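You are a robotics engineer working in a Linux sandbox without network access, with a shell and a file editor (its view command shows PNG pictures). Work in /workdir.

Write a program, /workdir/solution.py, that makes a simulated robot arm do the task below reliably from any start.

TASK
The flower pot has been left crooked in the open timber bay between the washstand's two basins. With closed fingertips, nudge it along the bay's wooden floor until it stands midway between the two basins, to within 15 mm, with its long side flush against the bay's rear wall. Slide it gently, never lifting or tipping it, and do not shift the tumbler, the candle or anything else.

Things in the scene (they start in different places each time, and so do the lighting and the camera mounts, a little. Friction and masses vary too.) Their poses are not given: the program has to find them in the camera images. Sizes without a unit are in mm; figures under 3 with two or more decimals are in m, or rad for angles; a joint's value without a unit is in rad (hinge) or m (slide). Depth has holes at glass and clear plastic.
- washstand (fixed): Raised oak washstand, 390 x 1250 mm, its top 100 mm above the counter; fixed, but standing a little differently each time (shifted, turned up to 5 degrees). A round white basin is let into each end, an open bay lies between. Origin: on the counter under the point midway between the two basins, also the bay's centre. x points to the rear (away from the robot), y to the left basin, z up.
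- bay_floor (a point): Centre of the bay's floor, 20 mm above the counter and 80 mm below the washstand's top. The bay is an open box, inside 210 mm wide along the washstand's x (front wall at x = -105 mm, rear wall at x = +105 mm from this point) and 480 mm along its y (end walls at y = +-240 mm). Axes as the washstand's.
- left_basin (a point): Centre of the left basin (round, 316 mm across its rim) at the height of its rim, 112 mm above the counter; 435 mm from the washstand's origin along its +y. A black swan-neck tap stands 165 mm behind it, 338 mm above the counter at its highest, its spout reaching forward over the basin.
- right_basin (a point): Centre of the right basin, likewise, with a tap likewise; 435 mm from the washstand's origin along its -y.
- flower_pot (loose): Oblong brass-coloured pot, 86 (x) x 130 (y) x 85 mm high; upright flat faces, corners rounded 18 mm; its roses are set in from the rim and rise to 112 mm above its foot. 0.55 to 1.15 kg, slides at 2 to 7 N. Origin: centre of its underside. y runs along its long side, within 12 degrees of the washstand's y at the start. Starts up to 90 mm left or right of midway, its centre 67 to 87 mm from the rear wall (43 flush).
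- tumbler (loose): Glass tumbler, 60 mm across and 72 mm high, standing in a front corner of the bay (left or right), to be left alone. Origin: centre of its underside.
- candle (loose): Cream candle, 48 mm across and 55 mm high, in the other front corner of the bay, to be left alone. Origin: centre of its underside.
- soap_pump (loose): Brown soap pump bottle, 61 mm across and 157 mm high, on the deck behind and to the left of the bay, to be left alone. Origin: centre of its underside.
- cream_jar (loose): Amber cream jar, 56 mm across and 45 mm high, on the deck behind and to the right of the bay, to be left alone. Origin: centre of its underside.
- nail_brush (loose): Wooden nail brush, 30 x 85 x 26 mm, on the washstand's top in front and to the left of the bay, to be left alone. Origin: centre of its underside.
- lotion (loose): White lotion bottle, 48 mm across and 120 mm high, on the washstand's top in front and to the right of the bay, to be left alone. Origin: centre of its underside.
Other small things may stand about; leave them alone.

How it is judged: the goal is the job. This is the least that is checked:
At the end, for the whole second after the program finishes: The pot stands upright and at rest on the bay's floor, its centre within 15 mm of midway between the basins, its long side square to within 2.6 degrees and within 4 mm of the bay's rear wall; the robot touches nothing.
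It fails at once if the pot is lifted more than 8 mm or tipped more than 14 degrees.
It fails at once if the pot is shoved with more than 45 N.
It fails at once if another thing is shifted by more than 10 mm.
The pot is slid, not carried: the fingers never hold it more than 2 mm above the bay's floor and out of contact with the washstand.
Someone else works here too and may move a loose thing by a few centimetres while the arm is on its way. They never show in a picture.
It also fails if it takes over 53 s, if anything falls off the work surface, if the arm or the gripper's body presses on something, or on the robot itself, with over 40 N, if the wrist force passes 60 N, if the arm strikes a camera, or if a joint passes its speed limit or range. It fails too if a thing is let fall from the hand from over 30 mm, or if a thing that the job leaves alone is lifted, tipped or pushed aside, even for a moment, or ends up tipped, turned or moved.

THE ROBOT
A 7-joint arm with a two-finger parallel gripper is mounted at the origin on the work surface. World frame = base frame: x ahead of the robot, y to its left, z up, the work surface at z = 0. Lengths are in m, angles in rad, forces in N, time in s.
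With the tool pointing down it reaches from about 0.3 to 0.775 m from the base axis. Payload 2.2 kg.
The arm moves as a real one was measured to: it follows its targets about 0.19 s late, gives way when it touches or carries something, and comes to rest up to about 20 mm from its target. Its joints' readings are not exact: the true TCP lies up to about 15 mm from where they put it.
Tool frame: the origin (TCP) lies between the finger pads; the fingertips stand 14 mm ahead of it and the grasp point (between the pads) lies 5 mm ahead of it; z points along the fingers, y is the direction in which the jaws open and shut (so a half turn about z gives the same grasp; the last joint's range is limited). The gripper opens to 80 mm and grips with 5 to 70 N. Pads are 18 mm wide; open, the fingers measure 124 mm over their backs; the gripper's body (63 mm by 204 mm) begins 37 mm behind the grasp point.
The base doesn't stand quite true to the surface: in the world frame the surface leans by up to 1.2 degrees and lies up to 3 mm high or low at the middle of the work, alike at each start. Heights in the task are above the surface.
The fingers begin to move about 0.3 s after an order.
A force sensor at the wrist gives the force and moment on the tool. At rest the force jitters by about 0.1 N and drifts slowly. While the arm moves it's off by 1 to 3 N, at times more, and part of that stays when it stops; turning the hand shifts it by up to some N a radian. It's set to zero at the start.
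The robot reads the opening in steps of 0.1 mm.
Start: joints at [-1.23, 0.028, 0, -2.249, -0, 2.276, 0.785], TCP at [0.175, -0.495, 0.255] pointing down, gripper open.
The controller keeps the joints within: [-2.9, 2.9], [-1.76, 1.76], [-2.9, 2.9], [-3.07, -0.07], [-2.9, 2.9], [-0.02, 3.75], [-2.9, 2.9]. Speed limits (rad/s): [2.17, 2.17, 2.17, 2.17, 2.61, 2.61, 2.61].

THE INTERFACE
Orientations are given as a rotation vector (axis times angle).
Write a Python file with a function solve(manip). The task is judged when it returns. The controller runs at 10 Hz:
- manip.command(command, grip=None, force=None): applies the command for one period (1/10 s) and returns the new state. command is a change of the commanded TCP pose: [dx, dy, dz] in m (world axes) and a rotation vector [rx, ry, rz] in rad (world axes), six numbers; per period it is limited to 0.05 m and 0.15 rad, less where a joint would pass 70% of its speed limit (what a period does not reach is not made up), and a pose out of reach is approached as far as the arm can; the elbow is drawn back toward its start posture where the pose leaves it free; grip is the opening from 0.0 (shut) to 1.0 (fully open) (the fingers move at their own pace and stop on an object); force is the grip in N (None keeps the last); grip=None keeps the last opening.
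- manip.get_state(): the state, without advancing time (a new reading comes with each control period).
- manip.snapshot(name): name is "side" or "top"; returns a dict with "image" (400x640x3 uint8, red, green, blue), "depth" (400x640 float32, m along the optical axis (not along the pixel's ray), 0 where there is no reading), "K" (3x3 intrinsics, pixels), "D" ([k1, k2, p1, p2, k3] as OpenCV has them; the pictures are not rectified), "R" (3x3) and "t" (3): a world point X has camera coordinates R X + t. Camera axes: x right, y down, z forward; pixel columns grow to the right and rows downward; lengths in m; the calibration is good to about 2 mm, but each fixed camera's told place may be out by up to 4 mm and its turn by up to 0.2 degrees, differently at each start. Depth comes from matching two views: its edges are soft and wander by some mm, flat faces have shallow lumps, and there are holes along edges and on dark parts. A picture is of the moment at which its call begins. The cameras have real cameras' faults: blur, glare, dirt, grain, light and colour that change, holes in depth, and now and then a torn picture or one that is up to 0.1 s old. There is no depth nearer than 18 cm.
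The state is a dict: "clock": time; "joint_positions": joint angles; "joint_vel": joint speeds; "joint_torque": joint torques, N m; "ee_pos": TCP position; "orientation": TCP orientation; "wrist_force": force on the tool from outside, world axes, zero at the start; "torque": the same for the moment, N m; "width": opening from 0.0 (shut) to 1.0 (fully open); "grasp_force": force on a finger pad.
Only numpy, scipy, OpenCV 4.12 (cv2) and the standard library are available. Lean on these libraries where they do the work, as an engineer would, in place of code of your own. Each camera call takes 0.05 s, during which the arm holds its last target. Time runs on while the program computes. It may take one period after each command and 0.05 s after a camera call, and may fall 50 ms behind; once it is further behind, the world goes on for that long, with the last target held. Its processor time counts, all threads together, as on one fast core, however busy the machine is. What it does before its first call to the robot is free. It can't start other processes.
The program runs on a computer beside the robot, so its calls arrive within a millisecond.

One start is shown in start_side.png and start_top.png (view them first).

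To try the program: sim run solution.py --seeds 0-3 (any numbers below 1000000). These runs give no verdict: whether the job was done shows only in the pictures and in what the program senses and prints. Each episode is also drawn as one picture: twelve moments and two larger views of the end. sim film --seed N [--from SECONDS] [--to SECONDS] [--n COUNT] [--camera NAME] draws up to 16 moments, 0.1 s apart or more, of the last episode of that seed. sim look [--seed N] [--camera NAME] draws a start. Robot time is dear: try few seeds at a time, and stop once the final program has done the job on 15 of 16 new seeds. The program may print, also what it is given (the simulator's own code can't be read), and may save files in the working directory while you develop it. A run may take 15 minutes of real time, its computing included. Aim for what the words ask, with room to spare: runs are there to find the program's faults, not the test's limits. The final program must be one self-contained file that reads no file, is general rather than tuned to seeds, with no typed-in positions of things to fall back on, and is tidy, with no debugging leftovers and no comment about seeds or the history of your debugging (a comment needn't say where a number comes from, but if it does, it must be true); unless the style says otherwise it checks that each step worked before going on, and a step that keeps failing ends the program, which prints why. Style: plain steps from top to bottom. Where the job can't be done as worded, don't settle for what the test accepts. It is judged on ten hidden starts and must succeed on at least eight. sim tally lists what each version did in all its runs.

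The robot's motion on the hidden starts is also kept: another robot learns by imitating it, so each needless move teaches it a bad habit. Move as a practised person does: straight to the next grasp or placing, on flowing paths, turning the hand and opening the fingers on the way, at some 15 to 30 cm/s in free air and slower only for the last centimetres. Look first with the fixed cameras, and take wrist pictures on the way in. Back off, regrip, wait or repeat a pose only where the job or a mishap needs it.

View /workdir/start_side.png

View /workdir/start_top.png

```bash
cd /workdir; ls -la; sim --help; sim run --help; sim look --help; sim film --help; nproc; python3 -c "import matplotlib; print('mpl')"
```

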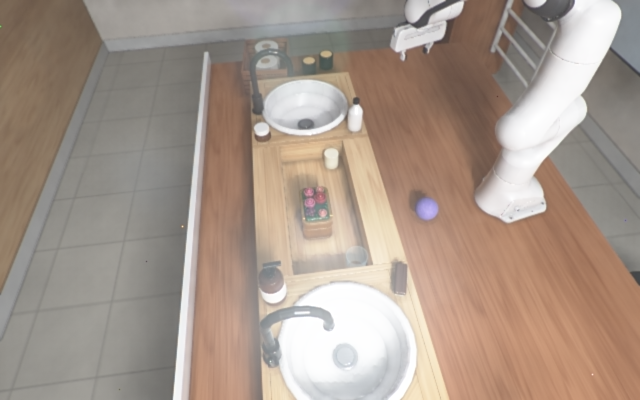

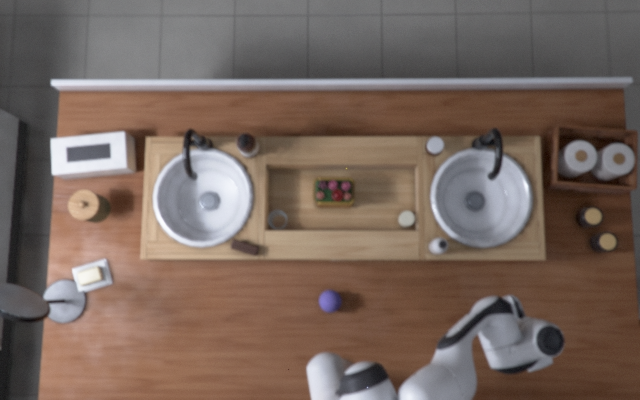

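```text
total 580
drwxr-xr-x  3 agent agent   4096 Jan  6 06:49 .
drwxr-xr-x 23 root  root    4096 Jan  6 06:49 ..
drwxr-xr-x  2 agent agent   4096 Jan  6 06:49 pics
-rw-r--r--  1 agent agent 252666 Jan  1  1970 start_side.png
-rw-r--r--  1 agent agent 324511 Jan  1  1970 start_top.png
usage: sim [-h] {run,look,film,tally} ...

positional arguments:
  {run,look,film,tally}

options:
  -h, --help            show this help message and exit
usage: sim run [-h] [--seeds SEEDS] [--film] program

positional arguments:
  program

options:
  -h, --help     show this help message and exit
  --seeds SEEDS
  --film
usage: sim look [-h] [--seed SEED] [--camera CAMERA]

options:
  -h, --help       show this help message and exit
  --seed SEED
  --camera CAMERA
usage: sim film [-h] [--seed SEED] [--from START] [--to STOP] [--n N]
                [--camera CAMERA]

options:
  -h, --help       show this help message and exit
  --seed SEED
  --from START
  --to STOP
  --n N
  --camera CAMERA
4
Traceback (most recent call last):
  File "<string>", line 1, in <module>
    import matplotlib; print('mpl')
    ^^^^^^^^^^^^^^^^^
ModuleNotFoundError: No module named 'matplotlib'
```

```bash
cd /workdir; mkdir -p data; cat > cap.py <<'E'
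import numpy as np, pickle, os, time
def solve(manip):
    d={'state':manip.get_state()}
    for n in ('top','side'):
        d[n]=[manip.snapshot(n) for i in range(3)]
    k=len(os.listdir('data'))
    pickle.dump(d,open('data/s_%d_%d.pkl'%(time.time()*1000,os.getpid()),'wb'))
    print(d['state'])
    for n in ('top','side'):
        s=d[n][0]; print(n,s['K'],s['D'],s['R'],-s['R'].T@s['t'])
E
sim run cap.py --seeds 0-5; ls -la data pics
```

```text
seed 0: ran (1.6 s)
  peaks (forces smoothed over 0.04 s; joint_speed as a share of its limit): {'wrist_N': 0.07, 'joint_speed': 0.0}
  printed:
    {'clock': 0.0, 'joint_positions': array([-1.23010799e+00,  3.44592161e-02,  1.13694514e-04, -2.24813153e+00,
           -1.66811630e-05,  2.27640741e+00,  7.85413576e-01]), 'joint_vel': array([-0.00129   , -0.0004551 , -0.00097751,  0.00057796,  0.00076648,
            0.00144592,  0.00019014]), 'joint_torque': array([ -0.62286486, -30.15709141,  -0.54826518,  21.36599699,
             0.47793491,   2.44995403,  -0.03123701]), 'ee_pos': array([ 0.17538101, -0.4945373 ,  0.25147182]), 'orientation': array([-2.56305324,  1.8105088 ,  0.00793211]), 'wrist_force': array([0., 0., 0.]), 'torque': array([-0.00254341, -0.00164517, -0.00382569]), 'grasp_force': 0.0, 'width': 1.0000496894409938}
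    top [[601.4   0.  327.4]
     [  0.  601.4 202.9]
     [  0.    0.    1. ]] [0.0317 0.     0.     0.     0.    ] [[-0.00582343 -0.99994734 -0.00844994]
     [-0.98608285  0.0071463  -0.16610098]
     [ 0.16615262  0.00736506 -0.98607254]] [ 0.25664684 -0.01035092  1.9522703 ]
    side [[392.82   0.   321.86]
     [  0.   392.22 203.25]
     [  0.     0.     1.  ]] [-0.05363  0.0599   0.00045  0.00134 -0.0205 ] [[-0.99385527  0.11058502 -0.00475934]
     [ 0.08955144  0.77806149 -0.62177235]
     [-0.06505565 -0.61837794 -0.78318356]] [0.64630202 0.70871586 0.98453214]
seed 1: ran (1.6 s)
  peaks (forces smoothed over 0.04 s; joint_speed as a share of its limit): {'wrist_N': 0.07, 'joint_speed': 0.0}
  printed:
    {'clock': 0.0, 'joint_positions': array([-1.23009927e+00,  3.44672129e-02,  1.01525675e-04, -2.24814021e+00,
           -1.42162449e-05,  2.27643049e+00,  7.85396329e-01]), 'joint_vel': array([-1.09898545e-03,  2.99975859e-05,  1.51460453e-03,  1.70797462e-03,
            9.30445051e-04,  4.54420453e-04,  5.64362012e-04]), 'joint_torque': array([ -0.62129316, -30.14539648,  -0.54264299,  21.3799185 ,
             0.48835261,   2.4544457 ,  -0.03142013]), 'ee_pos': array([ 0.17537974, -0.49453848,  0.25146588]), 'orientation': array([-2.56306631,  1.81049459,  0.00792254]), 'wrist_force': array([0., 0., 0.]), 'torque': array([ 0.00377522, -0.00863754,  0.0025555 ]), 'grasp_force': 0.0, 'width': 1.0000496894409938}
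    top [[601.4   0.  327.4]
     [  0.  601.4 202.9]
     [  0.    0.    1. ]] [0.0317 0.     0.     0.     0.    ] [[-0.01986911 -0.99971199 -0.01345953]
     [-0.98508528  0.02187621 -0.17067052]
     [ 0.17091581  0.00986771 -0.98523622]] [ 2.41189974e-01 -7.32233148e-04  1.97471646e+00]
    side [[392.82   0.   321.86]
     [  0.   392.22 203.25]
     [  0.     0.     1.  ]] [-0.05363  0.0599   0.00045  0.00134 -0.0205 ] [[-0.98847013  0.14812237 -0.03140969]
     [ 0.13587426  0.7761724  -0.61570658]
     [-0.06682058 -0.61287533 -0.78734925]] [0.64554496 0.72312709 0.99882609]
seed 2: ran (1.6 s)
  peaks (forces smoothed over 0.04 s; joint_speed as a share of its limit): {'wrist_N': 0.07, 'joint_speed': 0.0}
  printed:
    {'clock': 0.0, 'joint_positions': array([-1.23008752e+00,  3.44675115e-02,  1.07137727e-04, -2.24813234e+00,
           -2.37096552e-05,  2.27643749e+00,  7.85402144e-01]), 'joint_vel': array([ 0.00083049,  0.00055117,  0.00088708, -0.00037432,  0.0007692 ,
           -0.00021208,  0.00016059]), 'joint_torque': array([ -0.62307584, -30.1561311 ,  -0.560122  ,  21.36586943,
             0.48113886,   2.45074775,  -0.04388693]), 'ee_pos': array([ 0.17538896, -0.49454001,  0.25146973]), 'orientation': array([-2.56309397,  1.81048009,  0.00791031]), 'wrist_force': array([0., 0., 0.]), 'torque': array([ 0.00095078,  0.00496027, -0.00270155]), 'grasp_force': 0.0, 'width': 1.0000496894409938}
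    top [[601.4   0.  327.4]
     [  0.  601.4 202.9]
     [  0.    0.    1. ]] [0.0317 0.     0.     0.     0.    ] [[ 0.01456175 -0.99985206  0.0091555 ]
     [-0.98549038 -0.01589995 -0.16898492]
     [ 0.16910549 -0.00656194 -0.98557611]] [0.25080501 0.01715091 1.97813081]
    side [[392.82   0.   321.86]
     [  0.   392.22 203.25]
     [  0.     0.     1.  ]] [-0.05363  0.0599   0.00045  0.00134 -0.0205 ] [[-0.99531746  0.09538923 -0.01562204]
     [ 0.08468345  0.78260799 -0.61672802]
     [-0.04660328 -0.61516309 -0.78702129]] [0.64086281 0.7256377  1.02016763]
seed 3: ran (1.6 s)
  peaks (forces smoothed over 0.04 s; joint_speed as a share of its limit): {'wrist_N': 0.07, 'joint_speed': 0.0}
  printed:
    {'clock': 0.0, 'joint_positions': array([-1.23009599e+00,  3.44659415e-02,  9.84224962e-05, -2.24813333e+00,
           -2.47230654e-06,  2.27642589e+00,  7.85404896e-01]), 'joint_vel': array([ 1.48660844e-04,  8.08965024e-04, -1.53494144e-04, -7.01895245e-05,
            1.36355164e-04, -1.33185695e-03, -9.75484438e-06]), 'joint_torque': array([-6.11202433e-01, -3.01511370e+01, -5.54016202e-01,  2.13551890e+01,
            4.80834814e-01,  2.45753578e+00, -2.89793433e-02]), 'ee_pos': array([ 0.17538155, -0.49453982,  0.25146912]), 'orientation': array([-2.56304764,  1.81051219,  0.00791002]), 'wrist_force': array([0., 0., 0.]), 'torque': array([-0.00251258, -0.00349293, -0.0053413 ]), 'grasp_force': 0.0, 'width': 1.0000496894409938}
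    top [[601.4   0.  327.4]
     [  0.  601.4 202.9]
     [  0.    0.    1. ]] [0.0317 0.     0.     0.     0.    ] [[ 0.02329469 -0.99966428 -0.01134405]
     [-0.98835718 -0.02132165 -0.15065016]
     [ 0.15035771  0.01472132 -0.98852205]] [2.64041431e-01 2.15958052e-04 1.97956311e+00]
    side [[392.82   0.   321.86]
     [  0.   392.22 203.25]
     [  0.     0.     1.  ]] [-0.05363  0.0599   0.00045  0.00134 -0.0205 ] [[-0.99398779  0.10880457 -0.01224064]
     [ 0.09120016  0.76088644 -0.64244405]
     [-0.06058711 -0.63969789 -0.76623483]] [0.62589957 0.730656   0.98409375]
seed 4: ran (1.6 s)
  peaks (forces smoothed over 0.04 s; joint_speed as a share of its limit): {'wrist_N': 0.07, 'joint_speed': 0.0}
  printed:
    {'clock': 0.0, 'joint_positions': array([-1.23009721e+00,  3.44675802e-02,  1.04673723e-04, -2.24812634e+00,
           -1.23960565e-05,  2.27642530e+00,  7.85385960e-01]), 'joint_vel': array([-3.61437511e-04, -4.94185325e-04, -4.95394542e-04,  8.86023781e-04,
            6.37332530e-04, -7.98737555e-04, -1.31416073e-05]), 'joint_torque': array([ -0.61887891, -30.16559586,  -0.55828991,  21.36801414,
             0.47551464,   2.46614389,  -0.04672003]), 'ee_pos': array([ 0.17538395, -0.49454162,  0.25147122]), 'orientation': array([-2.56308227,  1.81047823,  0.00791053]), 'wrist_force': array([0., 0., 0.]), 'torque': array([ 0.00992103, -0.0071257 ,  0.01065405]), 'grasp_force': 0.0, 'width': 1.0000496894409938}
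    top [[601.4   0.  327.4]
     [  0.  601.4 202.9]
     [  0.    0.    1. ]] [0.0317 0.     0.     0.     0.    ] [[ 0.01345131 -0.99978572 -0.01573474]
     [-0.98497759 -0.01053945 -0.17236028]
     [ 0.17215751  0.01781684 -0.9849083 ]] [ 0.24175662 -0.01358192  1.97887768]
    side [[392.82   0.   321.86]
     [  0.   392.22 203.25]
     [  0.     0.     1.  ]] [-0.05363  0.0599   0.00045  0.00134 -0.0205 ] [[-0.98440982  0.17543509 -0.01264289]
     [ 0.14628277  0.77667555 -0.61267972]
     [-0.0976661  -0.60497737 -0.79023016]] [0.66099732 0.69654451 1.01337257]
seed 5: ran (1.6 s)
  peaks (forces smoothed over 0.04 s; joint_speed as a share of its limit): {'wrist_N': 0.07, 'joint_speed': 0.0}
  printed:
    {'clock': 0.0, 'joint_positions': array([-1.23009533e+00,  3.44583280e-02,  1.02404838e-04, -2.24814664e+00,
           -1.07384608e-05,  2.27641434e+00,  7.85383317e-01]), 'joint_vel': array([-0.00062446, -0.00107201,  0.00050149,  0.0005576 ,  0.00071212,
           -0.00218453, -0.00077047]), 'joint_torque': array([-6.14000981e-01, -3.01684364e+01, -5.47571318e-01,  2.13498059e+01,
            4.73404265e-01,  2.44784333e+00, -2.64644891e-02]), 'ee_pos': array([ 0.17538073, -0.49453267,  0.25146637]), 'orientation': array([-2.56307211,  1.81046879,  0.00793763]), 'wrist_force': array([0., 0., 0.]), 'torque': array([-0.00083844,  0.00224424,  0.00359754]), 'grasp_force': 0.0, 'width': 1.0000496894409938}
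    top [[601.4   0.  327.4]
     [  0.  601.4 202.9]
     [  0.    0.    1. ]] [0.0317 0.     0.     0.     0.    ] [[-1.48506941e-02 -9.99889711e-01  1.52061862e-04]
     [-9.86480673e-01  1.46267158e-02 -1.63223589e-01]
     [ 1.63203363e-01 -2.57398968e-03 -9.86589092e-01]] [0.25026501 0.0118387  1.96634456]
    side [[392.82   0.   321.86]
     [  0.   392.22 203.25]
     [  0.     0.     1.  ]] [-0.05363  0.0599   0.00045  0.00134 -0.0205 ] [[-0.99015317  0.13567476 -0.03448268]
     [ 0.12722577  0.76939724 -0.62597244]
     [-0.05839778 -0.62419568 -0.77908244]] [0.62959188 0.71997534 1.00283421]
6 run
data:
total 63032
drwxr-xr-x 2 agent agent     4096 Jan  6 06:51 .
drwxr-xr-x 4 agent agent     4096 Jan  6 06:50 ..
-rw-r--r-- 1 agent agent 10755519 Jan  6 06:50 s_1799218244753_843.pkl
-rw-r--r-- 1 agent agent 10755519 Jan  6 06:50 s_1799218244852_842.pkl
-rw-r--r-- 1 agent agent 10755519 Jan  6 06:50 s_1799218244891_845.pkl
-rw-r--r-- 1 agent agent 10755519 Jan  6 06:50 s_1799218244974_840.pkl
-rw-r--r-- 1 agent agent 10755519 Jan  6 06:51 s_1799218264363_2060.pkl
-rw-r--r-- 1 agent agent 10755519 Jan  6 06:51 s_1799218264763_2058.pkl

pics:
total 8
drwxr-xr-x 2 agent agent 4096 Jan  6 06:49 .
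drwxr-xr-x 4 agent agent 4096 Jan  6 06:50 ..
```

```bash
cd /workdir; cat > viz.py <<'E'
import numpy as np, cv2, pickle, glob
def cloud(s):
    h,w=s['depth'].shape
    uv=np.stack(np.meshgrid(np.arange(w),np.arange(h)),-1).astype(np.float32).reshape(-1,1,2)
    r=cv2.undistortPoints(uv,s['K'],np.array(s['D'])).reshape(h,w,2)
    P=np.dstack([r,np.ones((h,w))])*s['depth'][...,None]
    return (P-s['t'])@s['R']
if __name__=='__main__':
  fs=sorted(glob.glob('data/s_*'))
  for n,(x0,x1,y0,y1) in (('top',(200,480,110,290)),('side',(200,480,100,320))):
    rows=[]
    for f in fs[:4]:
        d=pickle.load(open(f,'rb')); s=d[n][0]; P=cloud(s)
        z=cv2.applyColorMap(np.clip((P[...,2]+.02)/.18*255,0,255).astype(np.uint8),cv2.COLORMAP_TURBO); z[s['depth']==0]=0
        rows.append(np.hstack([cv2.resize(a[y0:y1,x0:x1],None,fx=2.5,fy=2.5,interpolation=cv2.INTER_CUBIC if i==0 else 0) for i,a in enumerate((s['image'][...,::-1],z))]))
    cv2.imwrite('v_%s.png'%n,np.vstack(rows))
E
python3 viz.py
```

View /workdir/v_top.png

View /workdir/v_side.png

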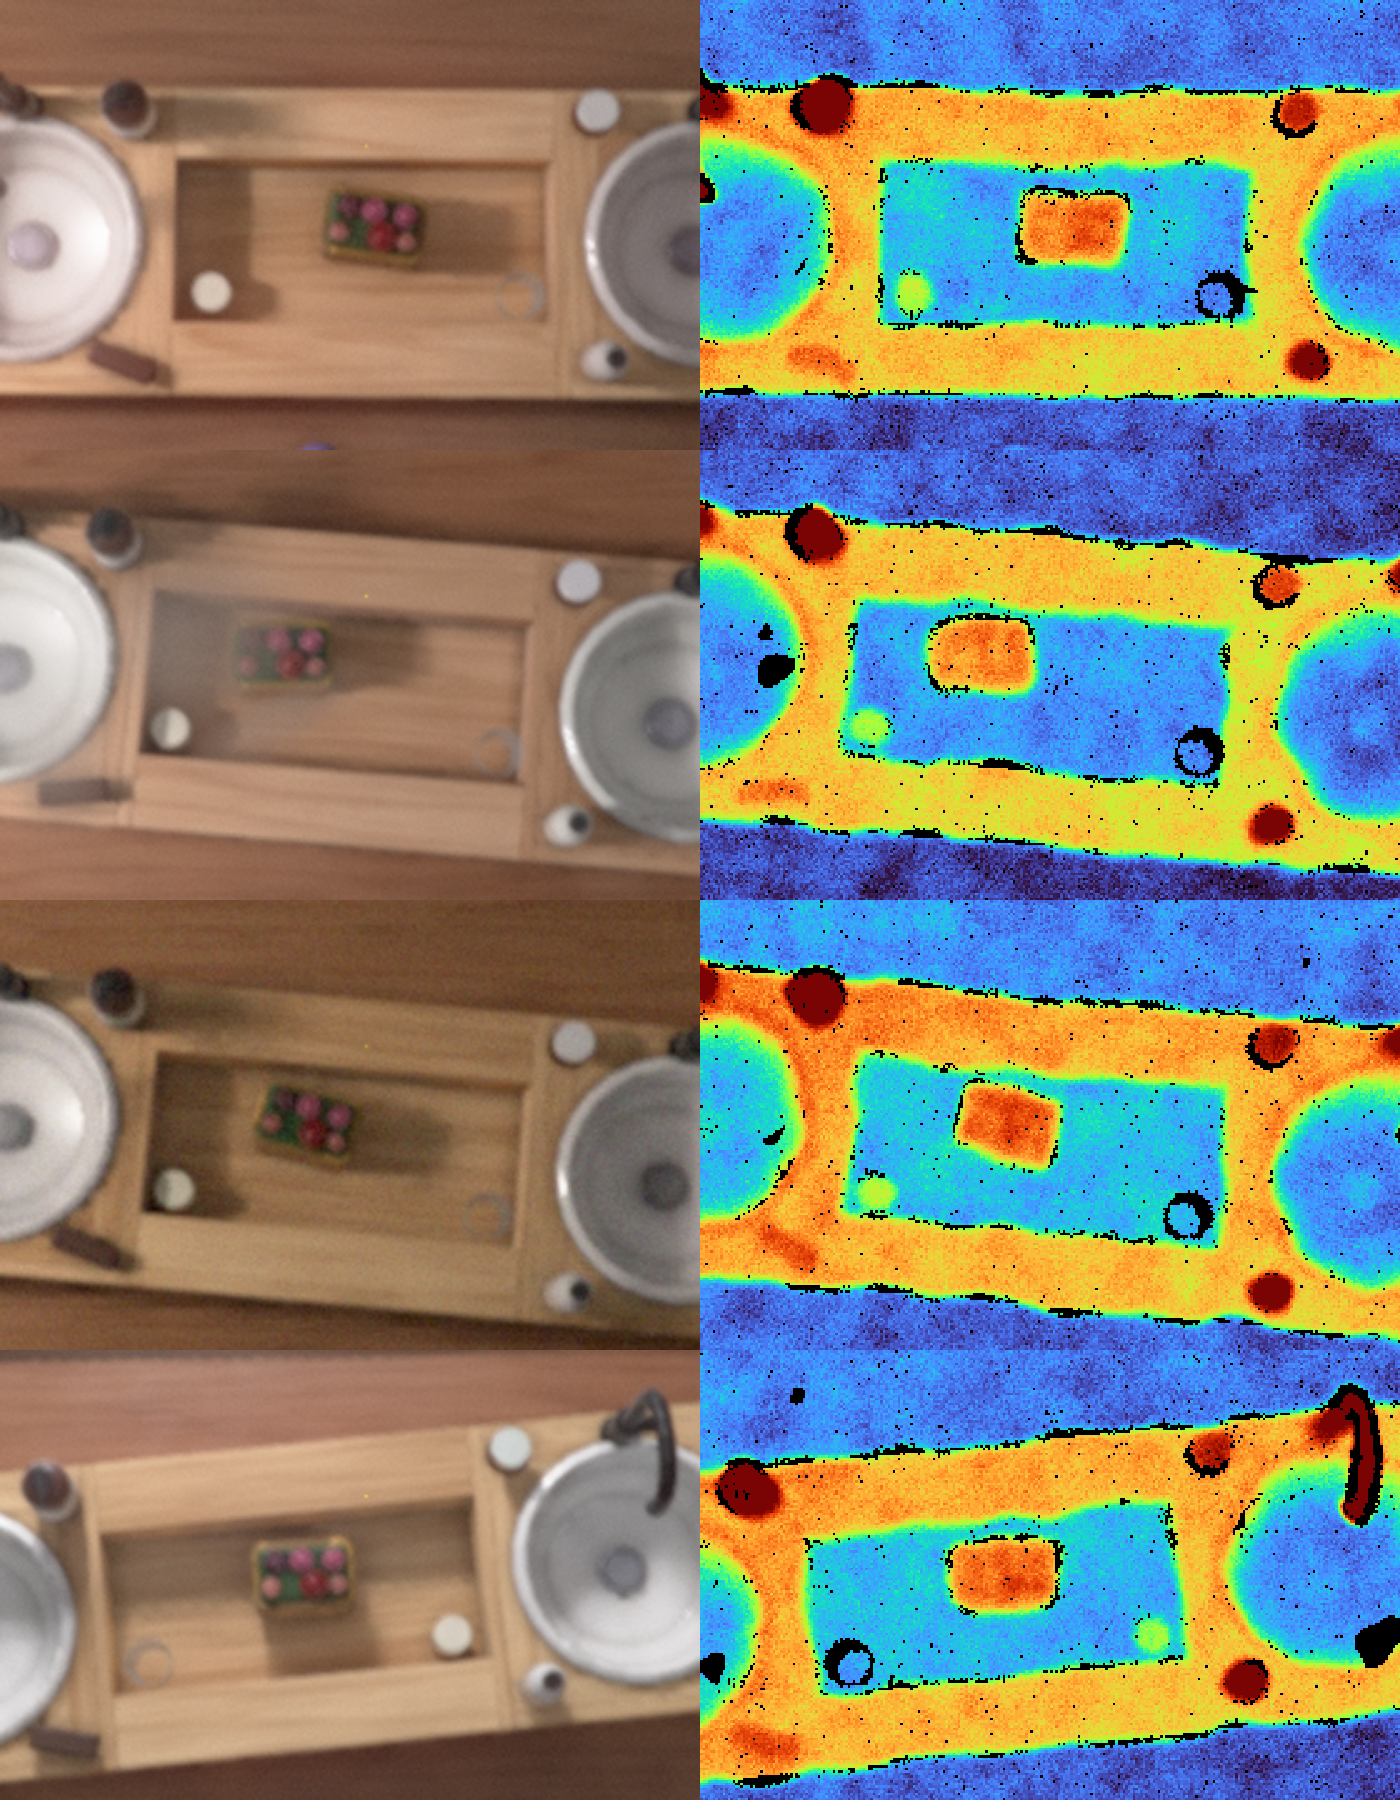

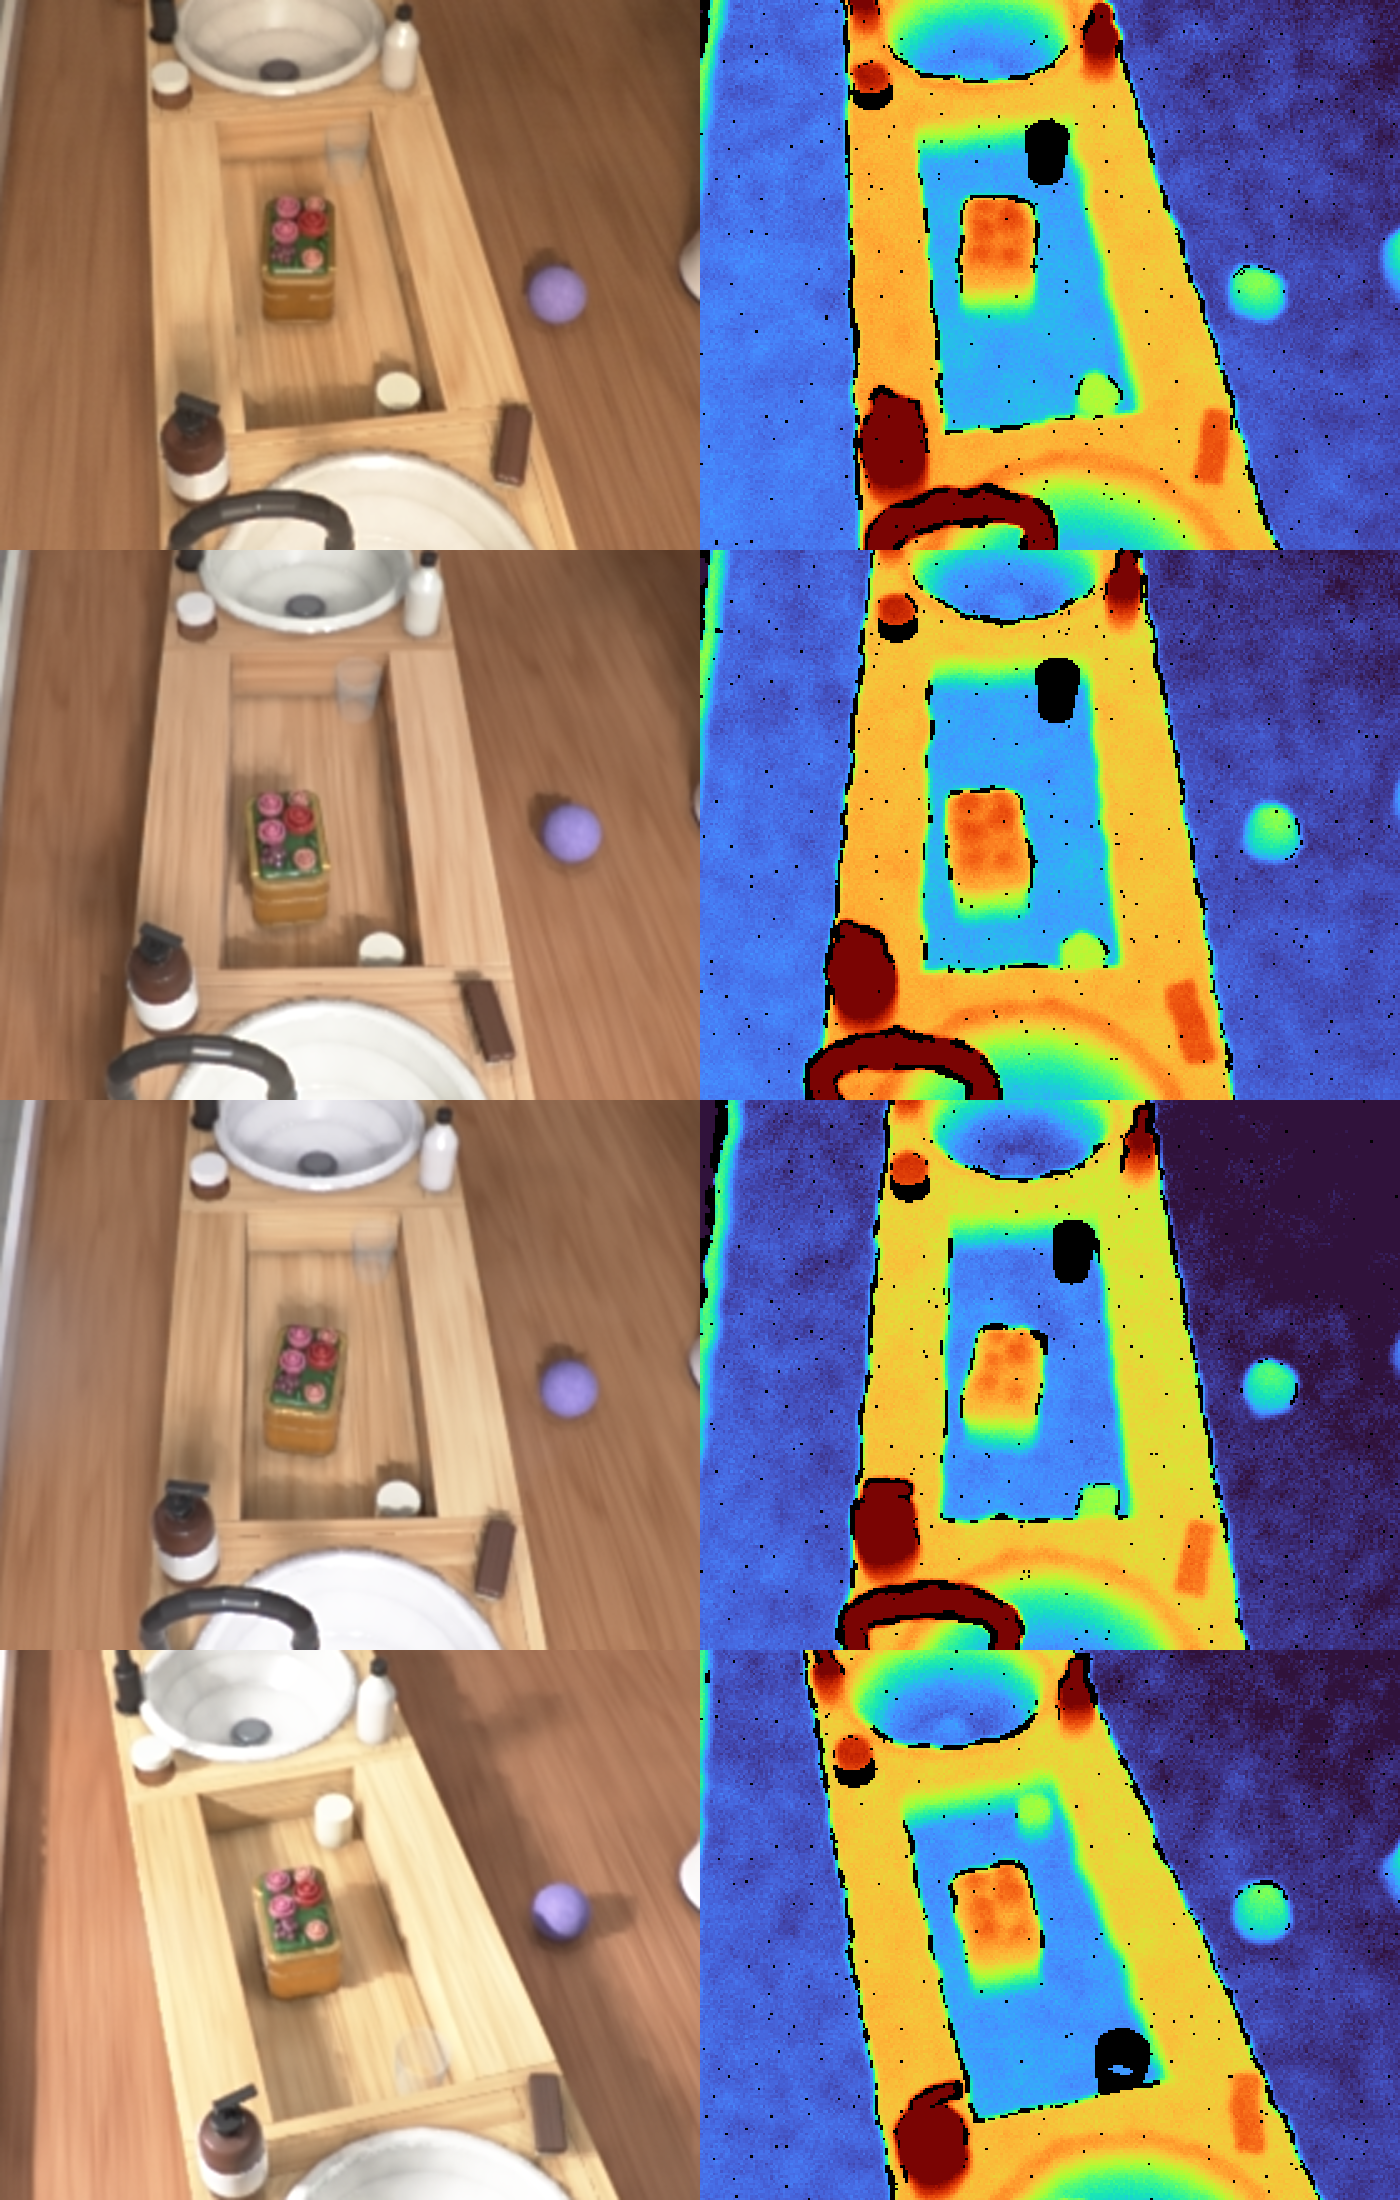

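```bash
cd /workdir; cat > e1.py <<'E'
from viz import *
fs=sorted(glob.glob('data/s_*'))
np.set_printoptions(linewidth=220,suppress=True,precision=0)
d=pickle.load(open(fs[0],'rb'))
for n,(r,c0,c1) in (('top',(200,322,380)),('side',(195,298,342))):
    for s in d[n]:
        P=cloud(s); z=P[r,c0:c1,2]*1000; z[s['depth'][r,c0:c1]==0]=-99; print(z.astype(int))
for s in d['side']:
    P=cloud(s); z=P[172:235,320,2]*1000; z[s['depth'][172:235,320]==0]=-99; print(z.astype(int));print((P[172:235,320,1]*1000).astype(int))
rows=[]
for n,(x0,x1,y0,y1) in (('top',(300,400,160,240)),('side',(270,370,160,240))):
    row=[]
    for s in d[n]:
        P=cloud(s)
        z=cv2.applyColorMap(np.clip((P[...,2]+.02)/.18*255,0,255).astype(np.uint8),cv2.COLORMAP_TURBO); z[s['depth']==0]=0
        row.append(cv2.resize(z[y0:y1,x0:x1],None,fx=4,fy=4,interpolation=0))
    row.append(cv2.resize(s['image'][y0:y1,x0:x1,::-1],None,fx=4,fy=4,interpolation=cv2.INTER_CUBIC))
    rows.append(np.hstack(row))
cv2.imwrite('v.png',np.vstack(rows))
E
python3 e1.py
```

View /workdir/v.png

```text
[ 16  24  31  28  32 -99  83  94  96 112 109 116 111 116 110 114 111 105 110 106 112 109 115 113 117 120 125 123 122 124 115 126 128 121 131 132 119 117 115 117 119 117 -99 120 117 107  98  84  72  57  33  26  21  27
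  18  29  22  30]
[ 33  18  31  37  46  61  77  95 113 114 122 121 122 113 114 115 106 118 110 115 114 108 112 113 123 125 122 124 128 126 134 130 124 127 114 129 128 120 117 123 127 122 125 111 106  88  74 -99 -99  35  30  29  25  35
  24  27  15  27]
[ 29  30  38  33  40  48 -99  85  97 -99 114 122 116 116 124 123 118 119 112 120 120 116 109 121 121 108 115 126 121 128 128 128 123 122 112 119 117 112 126 126 133 115 122 121 102 114  96  86  62  50  29  27  26  23
  26  28  18  24]
[ 15  17  16  19  18  25 -99 -99 103 109 114 117 121 122 123 119 121 118 120 115 116 115 114 115 115 114 113 117 117 116 118 114 113 108 102 -99 -99  40  23  19  18  19  23  19]
[ 23  21  21  21  24  32 -99 -99 103 110 112 118 120 121 120 121 121 121 119 121 115 112 110 117 114 115 114 111 114 115 114 116 114 108 105  91 -99 -99  26  21  18  17  19  18]
[ 19  17  18  18  20  27  47  70  92 103 109 115 118 123 121 121 119 121 121 117 116 116 114 113 114 115 116 113 115 114 115 114 111 111 107  97 -99  54  33  21  19  16  19  18]
[ 20  20  18  19  21  34 -99  98 114 120 117 120 126 127 125 128 123 124 122 123 119 117 114 114 113 115 118 118 120 121 120 119 116 112 116 114 111 108 106 109 103 102 100  92  91  83  79  71  64  62  54  51  45  38
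  36  34  30  27  25  19  17  19  18]
[-214 -209 -206 -201 -193 -176  730 -107  -87  -78  -76  -70  -60  -55  -53  -46  -47  -42  -39  -35  -34  -33  -31  -27  -24  -19  -12   -8   -3    1    4    7    8    9   15   17   19   20   22   28   27   30   32
   29   32   30   30   28   26   28   26   27   26   25   27   29   30   31   34   33   36   41   44]
[ 16  19  16  19  15  22  35 -99 -99 114 117 115 120 125 123 126 123 126 124 122 117 117 114 110 113 116 114 118 119 119 120 117 115 115 112 112 110 -99 107 104 102 101  95  95  89  83  77  71  64  61  56  49  50  42
 -99  31  29  26  24  22  21  20  19]
[-217 -209 -208 -200 -200 -188 -170  730  730  -83  -76  -74  -65  -56  -55  -47  -47  -40  -38  -36  -36  -32  -31  -30  -24  -17  -15   -8   -3    0    4    5    7   11   12   16   18  730   23   24   26   29   28
   32   31   30   29   27   26   28   27   26   31   28  730   27   29   31   33   36   39   41   45]
[ 17  21  16  21  28 -99 -99 101 110 116 119 118 118 119 125 121 124 124 124 120 117 117 113 114 111 114 115 118 117 117 116 116 116 117 116 111 109 107 -99 104 102 102  96  91  87  78  76  72  59  58  52  48  45  38
  34  33  30  26  19  17  15  16  16]
[-216 -208 -208 -198 -187  730  730 -104  -91  -82  -74  -71  -67  -62  -53  -52  -46  -41  -38  -38  -36  -32  -32  -27  -26  -19  -14   -8   -5   -1    1    5    8   12   15   15   17   19  730   24   26   30   29
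   29   29   26   28   28   22   25   25   25   26   25   25   28   30   31   29   32   34   38   42]
```

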